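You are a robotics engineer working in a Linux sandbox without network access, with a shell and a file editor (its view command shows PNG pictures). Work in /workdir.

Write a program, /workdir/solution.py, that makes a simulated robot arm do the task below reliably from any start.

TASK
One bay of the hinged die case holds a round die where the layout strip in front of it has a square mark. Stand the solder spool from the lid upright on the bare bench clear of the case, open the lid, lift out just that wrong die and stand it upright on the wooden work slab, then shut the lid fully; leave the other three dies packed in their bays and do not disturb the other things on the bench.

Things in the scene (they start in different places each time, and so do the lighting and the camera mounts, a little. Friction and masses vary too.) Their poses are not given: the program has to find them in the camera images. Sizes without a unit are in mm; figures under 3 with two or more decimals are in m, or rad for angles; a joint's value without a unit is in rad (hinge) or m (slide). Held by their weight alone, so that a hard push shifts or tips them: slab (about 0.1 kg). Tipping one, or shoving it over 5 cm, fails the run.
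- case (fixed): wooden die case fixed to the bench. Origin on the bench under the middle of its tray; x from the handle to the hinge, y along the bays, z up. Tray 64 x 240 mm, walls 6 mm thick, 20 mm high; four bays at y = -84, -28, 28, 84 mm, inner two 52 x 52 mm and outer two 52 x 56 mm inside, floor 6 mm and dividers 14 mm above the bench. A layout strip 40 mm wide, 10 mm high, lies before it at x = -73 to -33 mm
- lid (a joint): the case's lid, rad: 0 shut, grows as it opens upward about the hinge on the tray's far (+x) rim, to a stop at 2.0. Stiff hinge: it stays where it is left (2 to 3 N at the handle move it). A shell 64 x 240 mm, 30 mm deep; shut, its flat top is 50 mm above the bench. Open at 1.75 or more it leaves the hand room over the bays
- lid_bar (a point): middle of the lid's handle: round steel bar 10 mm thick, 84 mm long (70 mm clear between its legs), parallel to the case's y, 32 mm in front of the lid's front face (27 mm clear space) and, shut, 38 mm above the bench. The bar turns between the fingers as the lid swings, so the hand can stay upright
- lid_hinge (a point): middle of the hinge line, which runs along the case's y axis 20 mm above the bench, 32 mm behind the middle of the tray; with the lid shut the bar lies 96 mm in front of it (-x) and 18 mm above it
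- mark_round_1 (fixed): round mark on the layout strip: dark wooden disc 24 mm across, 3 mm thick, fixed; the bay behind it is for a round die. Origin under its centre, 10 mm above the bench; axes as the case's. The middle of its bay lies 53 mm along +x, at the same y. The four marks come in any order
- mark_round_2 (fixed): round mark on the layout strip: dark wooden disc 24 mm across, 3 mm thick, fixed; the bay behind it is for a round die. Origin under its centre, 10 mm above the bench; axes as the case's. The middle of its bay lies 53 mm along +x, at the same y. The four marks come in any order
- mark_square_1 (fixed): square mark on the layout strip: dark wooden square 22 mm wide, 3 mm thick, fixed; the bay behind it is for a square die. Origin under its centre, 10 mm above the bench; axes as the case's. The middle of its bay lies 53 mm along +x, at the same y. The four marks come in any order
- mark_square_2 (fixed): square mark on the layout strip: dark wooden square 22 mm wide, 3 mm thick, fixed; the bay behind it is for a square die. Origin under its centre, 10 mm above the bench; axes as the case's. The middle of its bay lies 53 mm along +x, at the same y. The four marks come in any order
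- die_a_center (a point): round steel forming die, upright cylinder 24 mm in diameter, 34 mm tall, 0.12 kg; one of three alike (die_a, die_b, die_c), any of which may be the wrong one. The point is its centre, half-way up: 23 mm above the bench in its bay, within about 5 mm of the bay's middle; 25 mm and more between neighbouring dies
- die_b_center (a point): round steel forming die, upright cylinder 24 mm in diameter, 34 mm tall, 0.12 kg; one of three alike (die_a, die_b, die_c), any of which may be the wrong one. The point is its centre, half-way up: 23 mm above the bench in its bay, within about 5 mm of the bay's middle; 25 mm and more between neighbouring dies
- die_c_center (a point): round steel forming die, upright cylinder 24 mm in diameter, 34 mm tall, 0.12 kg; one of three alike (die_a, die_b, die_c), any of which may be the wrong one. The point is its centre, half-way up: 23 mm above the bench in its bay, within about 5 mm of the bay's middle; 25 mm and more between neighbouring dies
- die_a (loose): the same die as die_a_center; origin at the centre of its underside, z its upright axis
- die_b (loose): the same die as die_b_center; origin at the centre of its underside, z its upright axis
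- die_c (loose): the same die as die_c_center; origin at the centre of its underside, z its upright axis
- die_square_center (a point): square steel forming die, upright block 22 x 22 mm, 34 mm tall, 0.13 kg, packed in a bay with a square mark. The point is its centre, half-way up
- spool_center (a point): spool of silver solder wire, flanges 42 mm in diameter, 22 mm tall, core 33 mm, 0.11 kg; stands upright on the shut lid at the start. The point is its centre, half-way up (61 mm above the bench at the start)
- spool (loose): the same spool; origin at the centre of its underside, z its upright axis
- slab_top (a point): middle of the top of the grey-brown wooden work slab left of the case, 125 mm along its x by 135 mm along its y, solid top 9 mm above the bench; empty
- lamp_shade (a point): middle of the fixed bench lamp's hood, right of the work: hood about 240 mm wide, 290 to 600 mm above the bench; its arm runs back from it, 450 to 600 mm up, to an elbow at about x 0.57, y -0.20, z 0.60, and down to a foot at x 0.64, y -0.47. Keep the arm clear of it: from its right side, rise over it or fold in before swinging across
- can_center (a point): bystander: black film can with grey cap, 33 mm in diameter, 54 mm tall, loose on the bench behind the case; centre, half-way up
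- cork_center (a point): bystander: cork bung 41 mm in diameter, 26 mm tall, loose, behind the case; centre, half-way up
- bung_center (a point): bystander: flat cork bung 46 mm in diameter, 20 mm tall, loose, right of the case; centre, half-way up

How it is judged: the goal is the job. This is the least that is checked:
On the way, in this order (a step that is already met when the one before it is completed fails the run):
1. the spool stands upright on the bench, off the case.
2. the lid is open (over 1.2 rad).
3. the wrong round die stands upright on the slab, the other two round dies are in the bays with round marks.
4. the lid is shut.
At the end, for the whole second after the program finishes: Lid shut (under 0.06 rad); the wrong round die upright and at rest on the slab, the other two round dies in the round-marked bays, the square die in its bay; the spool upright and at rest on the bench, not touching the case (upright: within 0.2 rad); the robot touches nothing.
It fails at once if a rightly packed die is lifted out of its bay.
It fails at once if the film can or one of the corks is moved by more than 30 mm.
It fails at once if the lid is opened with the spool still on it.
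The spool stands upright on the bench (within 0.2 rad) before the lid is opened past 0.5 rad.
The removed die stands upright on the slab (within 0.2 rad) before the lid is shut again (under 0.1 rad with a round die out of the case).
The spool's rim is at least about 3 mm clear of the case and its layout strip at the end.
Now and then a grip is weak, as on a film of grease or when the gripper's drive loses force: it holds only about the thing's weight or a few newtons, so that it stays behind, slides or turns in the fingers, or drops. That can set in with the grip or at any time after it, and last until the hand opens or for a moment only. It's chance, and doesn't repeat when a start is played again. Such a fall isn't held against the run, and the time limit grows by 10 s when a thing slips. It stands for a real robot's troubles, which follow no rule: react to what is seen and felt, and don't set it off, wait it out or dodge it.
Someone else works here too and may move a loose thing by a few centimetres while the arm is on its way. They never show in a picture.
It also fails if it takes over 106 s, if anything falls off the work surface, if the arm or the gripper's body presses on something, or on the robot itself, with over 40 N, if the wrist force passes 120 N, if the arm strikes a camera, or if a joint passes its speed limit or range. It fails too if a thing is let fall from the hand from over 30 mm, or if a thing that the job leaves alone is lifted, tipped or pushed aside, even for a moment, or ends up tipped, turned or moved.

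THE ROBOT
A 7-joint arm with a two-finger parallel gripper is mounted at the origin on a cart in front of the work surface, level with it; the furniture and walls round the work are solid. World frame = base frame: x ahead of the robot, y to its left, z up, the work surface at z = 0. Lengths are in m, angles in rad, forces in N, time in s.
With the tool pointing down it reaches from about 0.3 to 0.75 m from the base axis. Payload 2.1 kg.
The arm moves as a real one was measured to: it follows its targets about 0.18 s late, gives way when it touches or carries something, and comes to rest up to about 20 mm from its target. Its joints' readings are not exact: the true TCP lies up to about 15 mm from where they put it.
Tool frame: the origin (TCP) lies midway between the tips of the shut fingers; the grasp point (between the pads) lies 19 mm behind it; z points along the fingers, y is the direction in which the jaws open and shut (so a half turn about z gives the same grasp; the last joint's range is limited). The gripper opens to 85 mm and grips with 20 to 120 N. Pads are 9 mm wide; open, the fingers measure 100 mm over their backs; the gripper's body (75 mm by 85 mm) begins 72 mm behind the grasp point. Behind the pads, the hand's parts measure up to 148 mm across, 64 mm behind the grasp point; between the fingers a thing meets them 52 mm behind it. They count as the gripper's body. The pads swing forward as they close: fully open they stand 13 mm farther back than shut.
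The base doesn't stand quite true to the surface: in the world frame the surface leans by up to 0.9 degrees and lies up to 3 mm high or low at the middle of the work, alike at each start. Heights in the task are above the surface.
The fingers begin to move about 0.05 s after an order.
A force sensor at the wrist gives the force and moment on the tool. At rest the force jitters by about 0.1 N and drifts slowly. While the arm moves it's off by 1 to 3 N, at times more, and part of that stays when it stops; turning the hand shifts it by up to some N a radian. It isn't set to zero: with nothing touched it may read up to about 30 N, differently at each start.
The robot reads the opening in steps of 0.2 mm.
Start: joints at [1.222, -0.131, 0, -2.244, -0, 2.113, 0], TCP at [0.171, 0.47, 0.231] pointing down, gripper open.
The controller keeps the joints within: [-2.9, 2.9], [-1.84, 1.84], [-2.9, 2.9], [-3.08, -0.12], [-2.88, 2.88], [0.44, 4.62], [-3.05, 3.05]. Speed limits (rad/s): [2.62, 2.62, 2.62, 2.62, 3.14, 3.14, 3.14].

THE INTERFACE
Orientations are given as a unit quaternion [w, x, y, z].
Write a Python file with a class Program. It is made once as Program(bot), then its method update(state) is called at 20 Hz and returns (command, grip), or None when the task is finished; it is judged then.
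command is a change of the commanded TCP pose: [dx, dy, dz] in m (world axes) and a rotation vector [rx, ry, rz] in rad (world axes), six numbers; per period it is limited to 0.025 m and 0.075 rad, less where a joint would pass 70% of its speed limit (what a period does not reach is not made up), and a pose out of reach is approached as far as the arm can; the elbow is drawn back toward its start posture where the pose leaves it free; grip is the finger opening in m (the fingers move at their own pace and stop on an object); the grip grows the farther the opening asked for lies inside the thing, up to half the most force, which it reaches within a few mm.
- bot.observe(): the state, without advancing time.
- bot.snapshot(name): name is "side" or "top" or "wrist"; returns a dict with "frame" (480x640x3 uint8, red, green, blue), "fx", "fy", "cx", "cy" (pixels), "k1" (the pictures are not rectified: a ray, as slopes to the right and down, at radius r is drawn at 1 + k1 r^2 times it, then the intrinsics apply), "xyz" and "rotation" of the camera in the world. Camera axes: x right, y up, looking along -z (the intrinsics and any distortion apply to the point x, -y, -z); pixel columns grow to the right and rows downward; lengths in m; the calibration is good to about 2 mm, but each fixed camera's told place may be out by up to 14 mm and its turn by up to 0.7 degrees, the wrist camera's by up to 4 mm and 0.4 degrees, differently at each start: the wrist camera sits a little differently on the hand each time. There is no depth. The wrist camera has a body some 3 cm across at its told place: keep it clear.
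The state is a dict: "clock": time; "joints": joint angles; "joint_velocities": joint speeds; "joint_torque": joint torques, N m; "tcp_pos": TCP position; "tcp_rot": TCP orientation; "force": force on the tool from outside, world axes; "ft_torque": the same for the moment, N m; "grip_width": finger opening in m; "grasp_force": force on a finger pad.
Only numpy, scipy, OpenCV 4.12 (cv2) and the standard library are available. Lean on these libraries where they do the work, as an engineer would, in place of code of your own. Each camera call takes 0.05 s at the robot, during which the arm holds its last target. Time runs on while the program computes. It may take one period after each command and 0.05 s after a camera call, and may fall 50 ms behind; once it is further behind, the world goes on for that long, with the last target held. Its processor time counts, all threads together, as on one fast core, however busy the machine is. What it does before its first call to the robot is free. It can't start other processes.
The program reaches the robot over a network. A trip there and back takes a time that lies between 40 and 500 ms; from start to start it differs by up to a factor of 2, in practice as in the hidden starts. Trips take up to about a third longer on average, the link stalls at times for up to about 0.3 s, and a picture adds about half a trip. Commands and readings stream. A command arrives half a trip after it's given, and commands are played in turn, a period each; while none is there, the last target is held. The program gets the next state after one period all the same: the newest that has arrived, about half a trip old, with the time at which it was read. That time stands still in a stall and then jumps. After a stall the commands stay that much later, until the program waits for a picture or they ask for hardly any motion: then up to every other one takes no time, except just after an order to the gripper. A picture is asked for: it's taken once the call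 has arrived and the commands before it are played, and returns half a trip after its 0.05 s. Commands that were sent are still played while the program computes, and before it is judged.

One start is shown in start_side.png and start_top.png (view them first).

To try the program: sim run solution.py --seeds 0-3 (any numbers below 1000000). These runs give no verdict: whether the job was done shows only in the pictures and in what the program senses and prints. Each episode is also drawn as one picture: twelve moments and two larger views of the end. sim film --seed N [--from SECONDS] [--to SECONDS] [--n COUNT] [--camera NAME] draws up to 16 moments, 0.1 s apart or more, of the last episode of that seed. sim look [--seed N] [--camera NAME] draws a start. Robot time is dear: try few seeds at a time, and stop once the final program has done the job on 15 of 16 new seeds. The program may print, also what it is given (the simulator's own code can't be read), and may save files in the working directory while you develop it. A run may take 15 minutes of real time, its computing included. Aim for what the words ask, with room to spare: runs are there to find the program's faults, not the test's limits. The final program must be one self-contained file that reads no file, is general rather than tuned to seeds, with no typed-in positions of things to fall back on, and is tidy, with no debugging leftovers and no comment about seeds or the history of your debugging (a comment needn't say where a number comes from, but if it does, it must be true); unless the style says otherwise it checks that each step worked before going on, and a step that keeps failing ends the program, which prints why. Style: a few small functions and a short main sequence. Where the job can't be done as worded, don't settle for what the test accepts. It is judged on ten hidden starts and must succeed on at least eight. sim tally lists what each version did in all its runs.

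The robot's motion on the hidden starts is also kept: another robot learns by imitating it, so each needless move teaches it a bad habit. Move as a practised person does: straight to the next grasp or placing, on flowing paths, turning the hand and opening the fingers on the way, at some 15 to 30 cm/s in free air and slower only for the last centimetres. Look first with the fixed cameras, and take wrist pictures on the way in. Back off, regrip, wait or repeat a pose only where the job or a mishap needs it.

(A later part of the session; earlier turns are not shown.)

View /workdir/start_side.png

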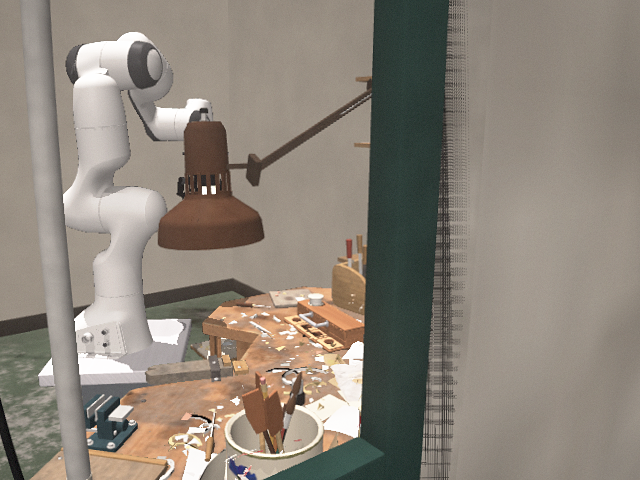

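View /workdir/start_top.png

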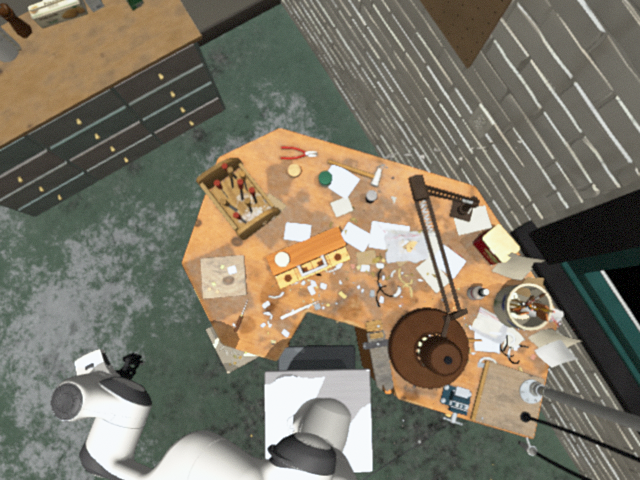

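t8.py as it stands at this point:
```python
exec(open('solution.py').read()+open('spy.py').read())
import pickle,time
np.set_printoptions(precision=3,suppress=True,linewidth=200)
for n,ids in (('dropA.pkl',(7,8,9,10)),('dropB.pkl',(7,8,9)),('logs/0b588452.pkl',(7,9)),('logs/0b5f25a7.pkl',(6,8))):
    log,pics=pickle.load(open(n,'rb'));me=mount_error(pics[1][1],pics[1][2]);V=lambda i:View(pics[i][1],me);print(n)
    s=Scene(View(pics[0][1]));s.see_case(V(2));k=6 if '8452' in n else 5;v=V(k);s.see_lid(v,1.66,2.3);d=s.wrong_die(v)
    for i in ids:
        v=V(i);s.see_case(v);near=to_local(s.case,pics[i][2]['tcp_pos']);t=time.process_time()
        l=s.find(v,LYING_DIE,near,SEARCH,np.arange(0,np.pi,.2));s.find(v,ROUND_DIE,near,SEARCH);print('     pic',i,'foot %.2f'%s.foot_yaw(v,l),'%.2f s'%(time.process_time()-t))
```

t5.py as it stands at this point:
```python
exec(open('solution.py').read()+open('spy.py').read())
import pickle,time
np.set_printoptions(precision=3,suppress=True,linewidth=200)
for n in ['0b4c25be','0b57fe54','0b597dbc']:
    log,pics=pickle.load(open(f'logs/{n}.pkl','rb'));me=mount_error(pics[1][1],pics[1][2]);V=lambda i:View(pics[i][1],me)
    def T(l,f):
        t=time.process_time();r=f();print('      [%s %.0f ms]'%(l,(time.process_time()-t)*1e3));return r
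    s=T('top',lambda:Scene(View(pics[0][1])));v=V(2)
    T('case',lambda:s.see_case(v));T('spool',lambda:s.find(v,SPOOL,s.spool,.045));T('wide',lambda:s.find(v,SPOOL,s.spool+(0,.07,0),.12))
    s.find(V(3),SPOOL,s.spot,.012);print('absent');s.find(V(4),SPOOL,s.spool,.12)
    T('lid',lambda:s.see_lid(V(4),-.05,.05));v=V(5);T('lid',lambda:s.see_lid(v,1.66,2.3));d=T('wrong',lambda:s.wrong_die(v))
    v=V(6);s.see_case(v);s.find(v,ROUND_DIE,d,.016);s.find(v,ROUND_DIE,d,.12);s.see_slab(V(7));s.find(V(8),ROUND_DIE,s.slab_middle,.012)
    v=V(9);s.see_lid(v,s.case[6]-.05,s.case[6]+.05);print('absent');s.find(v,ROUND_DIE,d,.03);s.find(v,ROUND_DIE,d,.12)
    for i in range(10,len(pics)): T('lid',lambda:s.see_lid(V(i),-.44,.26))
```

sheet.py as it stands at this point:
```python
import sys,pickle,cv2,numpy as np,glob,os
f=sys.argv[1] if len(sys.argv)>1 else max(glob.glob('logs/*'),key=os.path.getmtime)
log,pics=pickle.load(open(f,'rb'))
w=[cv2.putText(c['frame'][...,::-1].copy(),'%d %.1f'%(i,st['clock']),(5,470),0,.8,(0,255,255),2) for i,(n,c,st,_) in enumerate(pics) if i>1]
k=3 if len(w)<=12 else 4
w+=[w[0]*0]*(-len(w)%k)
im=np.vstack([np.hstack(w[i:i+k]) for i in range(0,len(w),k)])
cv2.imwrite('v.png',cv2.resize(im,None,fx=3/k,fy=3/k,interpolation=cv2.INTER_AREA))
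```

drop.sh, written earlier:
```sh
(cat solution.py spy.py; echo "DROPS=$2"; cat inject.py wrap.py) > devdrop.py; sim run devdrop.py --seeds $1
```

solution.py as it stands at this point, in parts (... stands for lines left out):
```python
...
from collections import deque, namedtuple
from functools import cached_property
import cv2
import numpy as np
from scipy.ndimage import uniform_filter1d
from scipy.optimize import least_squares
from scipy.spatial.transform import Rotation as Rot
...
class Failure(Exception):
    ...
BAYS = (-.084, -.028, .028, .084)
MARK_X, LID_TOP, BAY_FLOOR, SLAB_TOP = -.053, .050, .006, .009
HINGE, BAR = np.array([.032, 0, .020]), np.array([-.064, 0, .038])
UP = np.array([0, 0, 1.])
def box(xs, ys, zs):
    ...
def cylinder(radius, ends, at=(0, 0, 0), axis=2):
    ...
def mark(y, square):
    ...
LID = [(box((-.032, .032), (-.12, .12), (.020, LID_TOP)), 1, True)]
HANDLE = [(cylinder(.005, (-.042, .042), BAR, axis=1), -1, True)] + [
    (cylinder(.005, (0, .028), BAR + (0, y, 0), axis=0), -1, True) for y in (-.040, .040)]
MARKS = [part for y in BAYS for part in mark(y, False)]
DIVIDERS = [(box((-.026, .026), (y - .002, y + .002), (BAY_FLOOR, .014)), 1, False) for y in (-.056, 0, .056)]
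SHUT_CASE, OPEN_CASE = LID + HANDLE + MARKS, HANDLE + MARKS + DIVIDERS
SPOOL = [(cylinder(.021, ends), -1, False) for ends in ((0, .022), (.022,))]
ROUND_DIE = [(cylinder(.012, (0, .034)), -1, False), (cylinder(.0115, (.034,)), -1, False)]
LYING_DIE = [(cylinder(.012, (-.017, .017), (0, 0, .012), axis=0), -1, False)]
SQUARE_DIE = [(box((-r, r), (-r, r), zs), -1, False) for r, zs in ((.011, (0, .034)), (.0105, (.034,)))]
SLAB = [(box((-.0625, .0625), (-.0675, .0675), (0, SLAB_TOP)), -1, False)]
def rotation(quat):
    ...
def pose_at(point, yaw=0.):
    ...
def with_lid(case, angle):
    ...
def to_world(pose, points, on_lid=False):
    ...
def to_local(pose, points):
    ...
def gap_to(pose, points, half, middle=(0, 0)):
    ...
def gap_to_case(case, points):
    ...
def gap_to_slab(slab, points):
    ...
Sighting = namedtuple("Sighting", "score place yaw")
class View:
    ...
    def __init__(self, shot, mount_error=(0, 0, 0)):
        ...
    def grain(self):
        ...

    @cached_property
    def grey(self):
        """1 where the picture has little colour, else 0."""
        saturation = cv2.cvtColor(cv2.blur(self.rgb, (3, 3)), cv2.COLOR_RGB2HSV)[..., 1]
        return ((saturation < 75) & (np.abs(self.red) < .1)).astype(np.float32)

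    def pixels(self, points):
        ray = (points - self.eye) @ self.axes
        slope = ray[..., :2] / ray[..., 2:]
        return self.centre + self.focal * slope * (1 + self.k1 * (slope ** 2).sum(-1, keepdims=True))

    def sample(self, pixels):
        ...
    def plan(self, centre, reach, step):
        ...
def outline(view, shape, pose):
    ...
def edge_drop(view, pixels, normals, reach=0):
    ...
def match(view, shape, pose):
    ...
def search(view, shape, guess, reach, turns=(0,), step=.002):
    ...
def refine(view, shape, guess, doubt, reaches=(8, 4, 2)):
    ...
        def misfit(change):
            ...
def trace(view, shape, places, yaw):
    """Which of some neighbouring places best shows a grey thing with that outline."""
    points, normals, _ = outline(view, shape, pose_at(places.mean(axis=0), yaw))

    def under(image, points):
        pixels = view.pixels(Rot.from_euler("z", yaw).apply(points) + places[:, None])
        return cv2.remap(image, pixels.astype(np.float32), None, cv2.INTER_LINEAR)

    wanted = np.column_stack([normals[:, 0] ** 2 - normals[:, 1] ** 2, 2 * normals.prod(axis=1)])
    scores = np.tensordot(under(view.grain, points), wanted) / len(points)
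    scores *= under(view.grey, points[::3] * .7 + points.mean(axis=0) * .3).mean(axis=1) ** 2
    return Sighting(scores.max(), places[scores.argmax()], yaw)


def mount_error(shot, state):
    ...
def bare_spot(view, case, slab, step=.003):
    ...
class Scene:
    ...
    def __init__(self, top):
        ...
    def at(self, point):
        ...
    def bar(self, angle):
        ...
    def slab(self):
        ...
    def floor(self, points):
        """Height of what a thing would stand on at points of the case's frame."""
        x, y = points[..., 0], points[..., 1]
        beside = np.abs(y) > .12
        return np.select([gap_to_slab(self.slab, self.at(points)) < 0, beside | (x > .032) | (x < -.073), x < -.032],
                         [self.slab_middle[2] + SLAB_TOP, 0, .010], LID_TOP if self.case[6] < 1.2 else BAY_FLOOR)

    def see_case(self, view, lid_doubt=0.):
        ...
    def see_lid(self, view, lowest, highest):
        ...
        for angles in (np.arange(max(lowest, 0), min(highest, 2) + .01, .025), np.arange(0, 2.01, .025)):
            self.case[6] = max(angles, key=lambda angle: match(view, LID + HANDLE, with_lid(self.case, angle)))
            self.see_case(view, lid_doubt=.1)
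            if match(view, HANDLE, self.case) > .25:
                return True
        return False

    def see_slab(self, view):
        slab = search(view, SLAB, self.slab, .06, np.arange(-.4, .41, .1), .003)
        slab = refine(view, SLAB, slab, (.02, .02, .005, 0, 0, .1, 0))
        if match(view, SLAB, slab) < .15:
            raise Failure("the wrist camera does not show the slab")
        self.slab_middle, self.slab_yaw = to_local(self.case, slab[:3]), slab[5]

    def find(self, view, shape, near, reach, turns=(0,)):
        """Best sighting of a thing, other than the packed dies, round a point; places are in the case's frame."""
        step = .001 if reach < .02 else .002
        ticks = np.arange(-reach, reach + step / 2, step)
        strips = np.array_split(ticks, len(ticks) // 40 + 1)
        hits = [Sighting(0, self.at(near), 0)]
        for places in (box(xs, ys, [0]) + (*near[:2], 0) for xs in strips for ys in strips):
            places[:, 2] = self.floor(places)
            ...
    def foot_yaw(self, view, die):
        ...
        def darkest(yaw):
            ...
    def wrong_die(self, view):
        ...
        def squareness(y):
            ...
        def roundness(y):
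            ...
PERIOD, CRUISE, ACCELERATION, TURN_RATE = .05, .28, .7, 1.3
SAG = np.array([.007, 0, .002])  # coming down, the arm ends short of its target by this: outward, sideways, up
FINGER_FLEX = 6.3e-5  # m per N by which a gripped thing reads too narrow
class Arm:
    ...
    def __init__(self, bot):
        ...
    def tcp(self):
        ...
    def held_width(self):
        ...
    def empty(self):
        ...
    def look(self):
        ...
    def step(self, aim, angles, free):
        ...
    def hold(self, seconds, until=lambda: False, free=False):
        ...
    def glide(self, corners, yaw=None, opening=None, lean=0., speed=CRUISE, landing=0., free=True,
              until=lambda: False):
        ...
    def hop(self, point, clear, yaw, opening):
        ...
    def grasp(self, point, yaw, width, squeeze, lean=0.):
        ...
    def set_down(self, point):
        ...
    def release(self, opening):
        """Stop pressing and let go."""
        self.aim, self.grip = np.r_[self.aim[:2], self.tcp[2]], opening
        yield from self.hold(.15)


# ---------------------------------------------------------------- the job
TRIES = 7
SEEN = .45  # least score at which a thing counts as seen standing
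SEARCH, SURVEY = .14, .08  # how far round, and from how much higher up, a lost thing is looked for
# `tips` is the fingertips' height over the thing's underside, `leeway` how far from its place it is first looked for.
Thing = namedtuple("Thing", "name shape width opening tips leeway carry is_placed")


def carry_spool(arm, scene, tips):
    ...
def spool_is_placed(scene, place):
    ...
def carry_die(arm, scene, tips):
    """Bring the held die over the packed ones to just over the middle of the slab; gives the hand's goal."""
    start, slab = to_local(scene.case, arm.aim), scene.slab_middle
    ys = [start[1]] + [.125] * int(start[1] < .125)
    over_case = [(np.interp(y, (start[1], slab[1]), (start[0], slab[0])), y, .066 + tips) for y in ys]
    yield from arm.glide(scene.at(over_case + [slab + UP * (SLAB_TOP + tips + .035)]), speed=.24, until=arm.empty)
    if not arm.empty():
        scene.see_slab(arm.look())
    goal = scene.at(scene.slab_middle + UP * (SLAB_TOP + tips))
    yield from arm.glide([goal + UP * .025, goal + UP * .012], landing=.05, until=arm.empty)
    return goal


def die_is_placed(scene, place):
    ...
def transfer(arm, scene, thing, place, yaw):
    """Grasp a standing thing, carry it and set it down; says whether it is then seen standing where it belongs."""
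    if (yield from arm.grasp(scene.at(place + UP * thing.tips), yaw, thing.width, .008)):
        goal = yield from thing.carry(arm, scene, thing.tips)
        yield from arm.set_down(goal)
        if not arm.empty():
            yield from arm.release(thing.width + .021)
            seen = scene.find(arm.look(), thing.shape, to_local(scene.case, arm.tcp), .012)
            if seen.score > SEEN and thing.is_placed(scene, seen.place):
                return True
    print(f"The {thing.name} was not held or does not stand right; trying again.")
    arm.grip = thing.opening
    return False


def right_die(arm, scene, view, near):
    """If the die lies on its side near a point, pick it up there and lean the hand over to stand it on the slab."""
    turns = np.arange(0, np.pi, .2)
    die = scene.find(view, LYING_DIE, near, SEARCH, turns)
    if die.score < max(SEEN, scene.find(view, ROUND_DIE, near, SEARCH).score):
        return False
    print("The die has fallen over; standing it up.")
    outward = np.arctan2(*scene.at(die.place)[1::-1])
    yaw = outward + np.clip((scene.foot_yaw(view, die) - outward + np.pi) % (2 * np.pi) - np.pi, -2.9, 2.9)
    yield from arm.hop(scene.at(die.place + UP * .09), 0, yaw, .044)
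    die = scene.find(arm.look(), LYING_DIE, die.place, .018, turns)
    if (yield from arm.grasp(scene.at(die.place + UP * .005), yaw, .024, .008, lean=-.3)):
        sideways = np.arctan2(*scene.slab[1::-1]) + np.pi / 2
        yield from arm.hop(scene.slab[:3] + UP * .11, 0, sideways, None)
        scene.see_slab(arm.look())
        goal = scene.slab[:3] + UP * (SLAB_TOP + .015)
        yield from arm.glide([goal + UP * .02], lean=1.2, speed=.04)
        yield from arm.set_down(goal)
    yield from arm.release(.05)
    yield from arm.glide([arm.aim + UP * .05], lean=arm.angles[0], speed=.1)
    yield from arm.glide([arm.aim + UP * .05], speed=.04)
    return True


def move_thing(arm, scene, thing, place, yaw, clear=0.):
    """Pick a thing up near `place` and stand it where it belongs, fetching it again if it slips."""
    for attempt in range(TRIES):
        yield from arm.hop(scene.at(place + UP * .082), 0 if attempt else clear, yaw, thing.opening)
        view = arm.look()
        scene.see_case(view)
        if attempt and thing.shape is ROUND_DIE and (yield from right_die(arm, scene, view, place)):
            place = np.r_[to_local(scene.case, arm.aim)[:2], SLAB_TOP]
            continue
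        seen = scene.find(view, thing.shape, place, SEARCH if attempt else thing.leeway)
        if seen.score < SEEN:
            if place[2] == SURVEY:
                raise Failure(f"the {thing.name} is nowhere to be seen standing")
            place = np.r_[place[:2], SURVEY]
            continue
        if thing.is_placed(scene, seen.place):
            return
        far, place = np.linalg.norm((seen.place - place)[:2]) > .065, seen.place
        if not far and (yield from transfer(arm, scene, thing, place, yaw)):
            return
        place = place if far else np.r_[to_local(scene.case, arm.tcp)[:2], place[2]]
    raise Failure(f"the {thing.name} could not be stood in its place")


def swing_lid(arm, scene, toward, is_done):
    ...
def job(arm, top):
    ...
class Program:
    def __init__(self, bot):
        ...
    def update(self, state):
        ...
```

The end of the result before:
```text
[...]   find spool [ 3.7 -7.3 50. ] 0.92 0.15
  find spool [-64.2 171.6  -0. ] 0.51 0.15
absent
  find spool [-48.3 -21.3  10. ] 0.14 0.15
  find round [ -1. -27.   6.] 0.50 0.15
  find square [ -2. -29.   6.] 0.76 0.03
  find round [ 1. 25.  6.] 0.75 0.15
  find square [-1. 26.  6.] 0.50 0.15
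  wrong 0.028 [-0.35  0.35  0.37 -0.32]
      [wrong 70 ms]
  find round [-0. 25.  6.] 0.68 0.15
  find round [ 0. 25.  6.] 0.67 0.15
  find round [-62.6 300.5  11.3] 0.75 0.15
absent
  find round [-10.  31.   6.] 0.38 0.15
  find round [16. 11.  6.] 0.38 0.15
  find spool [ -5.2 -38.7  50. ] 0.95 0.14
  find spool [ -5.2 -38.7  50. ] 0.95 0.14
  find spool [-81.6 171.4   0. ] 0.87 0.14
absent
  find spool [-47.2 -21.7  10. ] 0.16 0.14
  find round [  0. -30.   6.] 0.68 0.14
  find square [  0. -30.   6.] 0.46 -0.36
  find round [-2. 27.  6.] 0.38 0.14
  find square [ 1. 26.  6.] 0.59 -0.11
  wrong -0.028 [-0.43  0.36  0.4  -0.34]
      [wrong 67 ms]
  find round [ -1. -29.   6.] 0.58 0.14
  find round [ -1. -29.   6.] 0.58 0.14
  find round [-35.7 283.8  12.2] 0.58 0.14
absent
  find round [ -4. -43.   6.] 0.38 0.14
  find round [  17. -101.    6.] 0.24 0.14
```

```bash
cd /workdir; cat > t9.py <<'E'
from solution import *
import pickle,glob
for n in sorted(glob.glob('logs/*')):
    log,pics=pickle.load(open(n,'rb'));me=mount_error(pics[1][1],pics[1][2]);V=lambda i:View(pics[i][1],me)
    s=Scene(View(pics[0][1]));v=V(2);s.see_case(v)
    def sat(v,p,z,r):
        S=cv2.cvtColor(cv2.blur(v.rgb,(3,3)),cv2.COLOR_RGB2HSV)[...,1]
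        return np.percentile(cv2.remap(S,v.pixels(s.at(cylinder(r,z,p)))[None].astype(np.float32),None,1),(10,50,90)).astype(int)
    out=[n,'spool',sat(v,s.find(v,SPOOL,s.spool,.04).place,(.022,),.015)]
    k=[i for i,p in enumerate(pics) if i>3 and p[2]['tcp_pos'][0]>.56 and p[2]['tcp_pos'][2]<.115][0]
    s.see_lid(V(k),1.66,2.3);v=V(k+1);s.see_case(v)
    for y in BAYS:
        h=s.find(v,ROUND_DIE,(0,y,0),.01)
        if h.score>.55: out+=[sat(v,h.place,(.01,.034),.008)]
    if len(pics)>k+2: v=V(k+2);out+=['slab',sat(v,s.slab_middle-(.035,0,0),(.009,),.015)]
    print(*out)
E
python3 t9.py
```

```text
logs/0b2b5334.pkl spool [24 28 29] [0 2 3] [1 1 2] [0 1 2] slab [47 52 57]
logs/0b369a62.pkl spool [32 35 35] [ 4  5 12] [ 4  5 10] slab [49 53 57]
logs/0b4c25be.pkl spool [24 28 29] [7 9 9] [6 8 9] [7 8 9] [ 7  9 14] slab [46 49 54]
logs/0b4f2541.pkl spool [10 17 21] [ 7  8 10] [ 7  9 10] [ 8  9 10]
logs/0b5587b5.pkl spool [10 11 11] [ 5  7 16] [14 15 16] [14 15 17] slab [37 39 45]
logs/0b57fe54.pkl spool [19 20 39] [ 8 10 13] [ 8 11 12] [ 9 11 13] slab [55 60 64]
logs/0b588452.pkl spool [14 20 22] [ 9  9 12] [13 14 15] [12 13 15] slab [35 40 47]
logs/0b597dbc.pkl spool [23 25 27] [6 7 8] [4 7 8] [4 6 8] slab [43 48 50]
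logs/0b598df8.pkl spool [50 50 51] [ 7 10 14] [12 16 16] [14 16 17] slab [67 71 75]
logs/0b5f25a7.pkl spool [24 26 29] [5 6 8] [ 7  8 16] [ 6  7 16] slab [47 50 59]
logs/0b6952a4.pkl spool [40 41 42] [3 4 5] [2 3 5] [2 3 5] slab [0 0 0]
```

```bash
cd /workdir; python3 - <<'E'
s=open('solution.py').read()
def rep(a,b):
    global s
    assert a in s,a
    s=s.replace(a,b)
def between(a,b,new):
    global s
    i=s.index(a);j=s.index(b,i);s=s[:i]+new+s[j:]
between("    def grey(","    def pixels",'''    def saturation(self):
        """Colour saturation, 0 to 255; the grey fingers count as coloured."""
        fingers = cv2.dilate(cv2.erode(np.isnan(self.red).astype(np.uint8), np.ones((7, 7))), np.ones((25, 25)))
        return np.maximum(cv2.cvtColor(cv2.blur(self.rgb, (3, 3)), cv2.COLOR_RGB2HSV)[..., 1], 255 * fingers)

''')
between("    scores *= under","    return Sighting",'''    inside = under(view.saturation, points[::3] * .7 + points.mean(axis=0) * .3)
    scores *= np.mean(inside < (80 if shape is SPOOL else 30), axis=1) ** 2
''')
rep("gap_to_slab(self.slab, self.at(points)) < 0,","gap_to_slab(self.slab, self.at(points)) < -.008,")
between("    def see_slab","    def find(",'''    def see_slab(self, view):
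        """Fit the slab to a wrist picture; says whether it was made out."""
        slab = search(view, SLAB, self.slab, .06, np.arange(-.4, .41, .1), .003)
        slab = refine(view, SLAB, slab, (.02, .02, .005, 0, 0, .1, 0))
        seen = match(view, SLAB, slab) > .2
        if seen:
            self.slab_middle, self.slab_yaw = to_local(self.case, slab[:3]), slab[5]
        return seen

''')
rep('''    if not arm.empty():
        scene.see_slab(arm.look())
''','''    if not arm.empty() and not scene.see_slab(arm.look()):
        print("The slab is hard to make out; going by where it was last seen.")
''')
rep('''    turns = np.arange(0, np.pi, .2)
''','''    turns = np.arange(0, np.pi, .2)
    if gap_to_slab(scene.slab, scene.at(near)) < .05:
        scene.see_slab(view)
''')
open('solution.py','w').write(s)
E
python3 t8.py | grep -v case; python3 t5.py 2>&1| grep -E "find|absent" | tr '\n' ';'
```

```text
dropA.pkl
  marks 0.60 handle 0.46
  find round [ -3. -87.   6.] 0.52 0.11
  find square [ -3. -86.   6.] 0.77 -0.01
  find round [ -2. -30.   6.] 0.71 0.11
  find square [ -3. -23.   6.] 0.46 0.11
  wrong -0.028 [ 0.25  0.31 -0.39 -0.31]
  find lying [ -5.6 -36.8   6. ] 0.54 0.11
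  find round [ -1.6 -32.8   6. ] 0.69 0.11
     pic 7 foot 0.11 0.99 s
  find lying [ 34.7 241.1  -0. ] 0.88 2.11
  find round [-78.3 289.1   9. ] 0.32 0.11
     pic 8 foot 5.25 1.03 s
  find lying [ 35.2 241.   -0. ] 0.22 2.11
  find round [-78.8 292.    9. ] 0.34 0.11
     pic 9 foot 5.25 1.04 s
  find lying [ 28.9 240.7   0. ] 0.88 2.10
  find round [-84.1 291.7   9. ] 0.48 0.10
     pic 10 foot 5.24 1.04 s
dropB.pkl
  marks 0.61 handle 0.40
  find round [  3. -29.   6.] 0.77 0.38
  find square [  3. -29.   6.] 0.49 -0.12
  find round [-5. 25.  6.] 0.48 0.38
  find square [-3. 26.  6.] 0.78 0.13
  wrong -0.028 [-0.35  0.34  0.36 -0.31]
  find lying [-24.9 296.7  -0. ] 0.81 2.98
  find round [-20.9 297.7   9. ] 0.60 0.38
     pic 7 foot 2.98 1.09 s
  find lying [-24.4 298.6  -0. ] 0.83 2.98
  find round [-24.4 297.6  -0. ] 0.53 0.38
     pic 8 foot 2.98 1.06 s
  find lying [-24.5 299.3  -0. ] 0.80 2.98
  find round [-24.5 298.3  -0. ] 0.53 0.38
     pic 9 foot 2.98 1.07 s
logs/0b588452.pkl
  marks 0.56 handle 0.47
  find round [  1. -24.   6.] 0.47 0.37
  find square [  1. -27.   6.] 0.74 0.37
  find round [-0. 29.  6.] 0.65 0.37
  find square [-2. 28.  6.] 0.40 0.37
  wrong 0.028 [-0.38  0.35  0.35 -0.24]
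  find lying [ 7.4 35.   6. ] 0.46 1.77
  find round [-0.6 30.   6. ] 0.63 0.37
     pic 7 foot 1.77 0.98 s
  find lying [-17.5 229.1  -0. ] 0.39 0.57
  find round [  5.5 331.1   9. ] 0.69 0.37
     pic 9 foot 0.57 1.06 s
logs/0b5f25a7.pkl
  marks 0.46 handle 0.43
  find round [ -0. -83.   6.] 0.73 0.33
  find square [ -3. -82.   6.] 0.47 0.20
  find round [ -5. -22.   6.] 0.46 0.33
  find square [ -2. -30.   6.] 0.78 0.58
  wrong -0.084 [ 0.25  0.31 -0.25 -0.19]
  find lying [ -6.7 -82.4   6. ] 0.50 0.32
  find round [ -1.7 -83.4   6. ] 0.69 0.32
     pic 6 foot 3.46 1.02 s
  find lying [ -5.1 336.1   9. ] 0.46 0.32
  find round [ -7.1 337.1   9. ] 0.77 0.32
     pic 8 foot 3.46 1.06 s
  find spool [-5.6 34.2 50. ] 0.92 0.34;  find spool [-5.6 34.2 50. ] 0.92 0.34;  find spool [-41.4 191.8   0. ] 0.08 0.34;absent;  find spool [65.4 50.2 -0. ] 0.24 0.34;  find round [  0. -86.   6.] 0.78 0.34;  find square [ -3. -86.   6.] 0.56 0.34;  find round [-11.  72.   6.] 0.01 0.34;  find square [-7. 76.  6.] 0.00 0.47;  find round [ -2. -86.   6.] 0.69 0.35;  find round [ -2. -86.   6.] 0.69 0.35;  find round [  4.7 317.3  12.5] 0.71 0.35;absent;  find round [ -8. -69.   6.] 0.51 0.34;  find round [ 17. -15.   6.] 0.27 0.34;  find spool [ 3.7 -7.3 50. ] 0.92 0.15;  find spool [ 3.7 -7.3 50. ] 0.92 0.15;  find spool [-64.2 171.6  -0. ] 0.51 0.15;absent;  find spool [-48.3 -21.3  10. ] 0.14 0.15;  find round [ -1. -27.   6.] 0.50 0.15;  find square [ -2. -29.   6.] 0.76 0.03;  find round [ 1. 25.  6.] 0.75 0.15;  find square [-1. 26.  6.] 0.50 0.15;  find round [-0. 25.  6.] 0.68 0.15;  find round [ 0. 25.  6.] 0.67 0.15;  find round [-62.6 300.5  11.3] 0.75 0.15;absent;  find round [-10.  31.   6.] 0.38 0.15;  find round [16. 12.  6.] 0.37 0.15;  find spool [ -5.2 -38.7  50. ] 0.95 0.14;  find spool [ -5.2 -38.7  50. ] 0.95 0.14;  find spool [-81.6 171.4   0. ] 0.87 0.14;absent;  find spool [-46.2 -21.7  10. ] 0.17 0.14;  find round [  0. -30.   6.] 0.68 0.14;  find square [  0.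 -30.   6.] 0.46 -0.36;  find round [-2. 27.  6.] 0.38 0.14;  find square [ 1. 26.  6.] 0.59 -0.11;  find round [ -1. -29.   6.] 0.58 0.14;  find round [ -1. -29.   6.] 0.58 0.14;  find round [-35.7 283.8  12.2] 0.58 0.14;absent;  find round [ -4. -43.   6.] 0.38 0.14;  find round [  17. -101.    6.] 0.24 0.14;
```

```bash
cd /workdir; python3 - <<'E'
s=open('solution.py').read()
def rep(a,b):
    global s
    assert a in s,a
    s=s.replace(a,b)
def between(a,b,new):
    global s
    i=s.index(a);j=s.index(b,i);s=s[:i]+new+s[j:]
rep("SEEN = .45  # least score at which a thing counts as seen standing","SEEN, FOUND, SURE = .42, .53, .65  # least scores: of a thing where it should be, of one searched for, beyond doubt")
rep("def right_die(arm, scene, view, near):","def right_die(arm, scene, view, near, standing_score):")
rep("max(SEEN, scene.find(view, ROUND_DIE, near, SEARCH).score)","max(FOUND, standing_score)")
between("        if attempt and thing.shape","            if place[2] == SURVEY",'''        seen = scene.find(view, thing.shape, place, SEARCH if attempt else thing.leeway)
        may_lie = attempt and thing.shape is ROUND_DIE and seen.score < SURE
        if may_lie and (yield from right_die(arm, scene, view, place, seen.score)):
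            place = np.r_[to_local(scene.case, arm.aim)[:2], SLAB_TOP]
            continue
        if seen.score < (FOUND if attempt else SEEN):
''')
open('solution.py','w').write(s)
E
sh drop.sh 12 "{3:32}" | grep -v "  case"; python3 sheet.py
```

View /workdir/v.png

```text
seed 12: ran (38.23 s, 1.73 s of it while the program computed)
  peaks (forces smoothed over 0.04 s; joint_speed as a share of its limit): {'wrist_N': 15.17, 'joint_speed': 0.6}
  printed:
      find spool [  0.8 -26.6  50. ] 0.94 0.37
    4.7 GRASP True [0.6 1.3 0.2] w 41.2 f 60 trim [8.3 0.1 2. ]
    7.3 DOWN [0.6 0.2 1.3] 41.1
      find spool [ -5.6 213.1   0. ] 0.94 0.37
      marks 0.45 handle 0.57
    10.4 GRASP True [-0.6  0.4  0.5] w 9.7 f 25 trim [ 6.3 -1.2  2. ]
      marks 0.61 handle 0.40
      find round [  3. -29.   6.] 0.77 0.38
      find square [  3. -29.   6.] 0.49 -0.12
      find round [-5. 25.  6.] 0.48 0.38
      find square [-3. 26.  6.] 0.78 0.13
      wrong -0.028 [-0.35  0.34  0.36 -0.32]
      find round [  2. -29.   6.] 0.71 0.38
    15.4 GRASP True [ 0.7 -0.5  0.9] w 24.1 f 62 trim [3.3 0.1 2. ]
    16.9 INJECT 3
    17.4 DOWN [  9.1 -46.1  45.6] 16.9
    The die was not held or does not stand right; trying again.
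      find round [-19.6 298.8   9. ] 0.60 0.38
      slab [ 49.1 335.8   0. ] 0.02
      find lying [-23.6 298.8   0. ] 0.79 2.98
    The die has fallen over; standing it up.
      find lying [-25.6 300.8   0. ] 0.87 2.98
    23.2 GRASP True [4.4 1.2 7.8] w 23.6 f 59 trim [ 7.6 -1.   2. ]
      slab [ 66.5 352.9   4.1] 0.49
    27.0 DOWN [11.7  0.5  7.6] 23.3
      find round [ 74.3 343.3  13.1] 0.81 0.38
      marks 0.67 handle 0.41
    34.1 GRASP True [ 2.  -0.5 -1.8] w 9.7 f 26 trim [ 5.3 -0.3  2. ]
      marks 0.35 handle 0.58
    log /workdir/logs/0b5587b5.pkl t 36.8083
seed 12 drawn, picture: /workdir/pics/film_20_12.png
1 run
```

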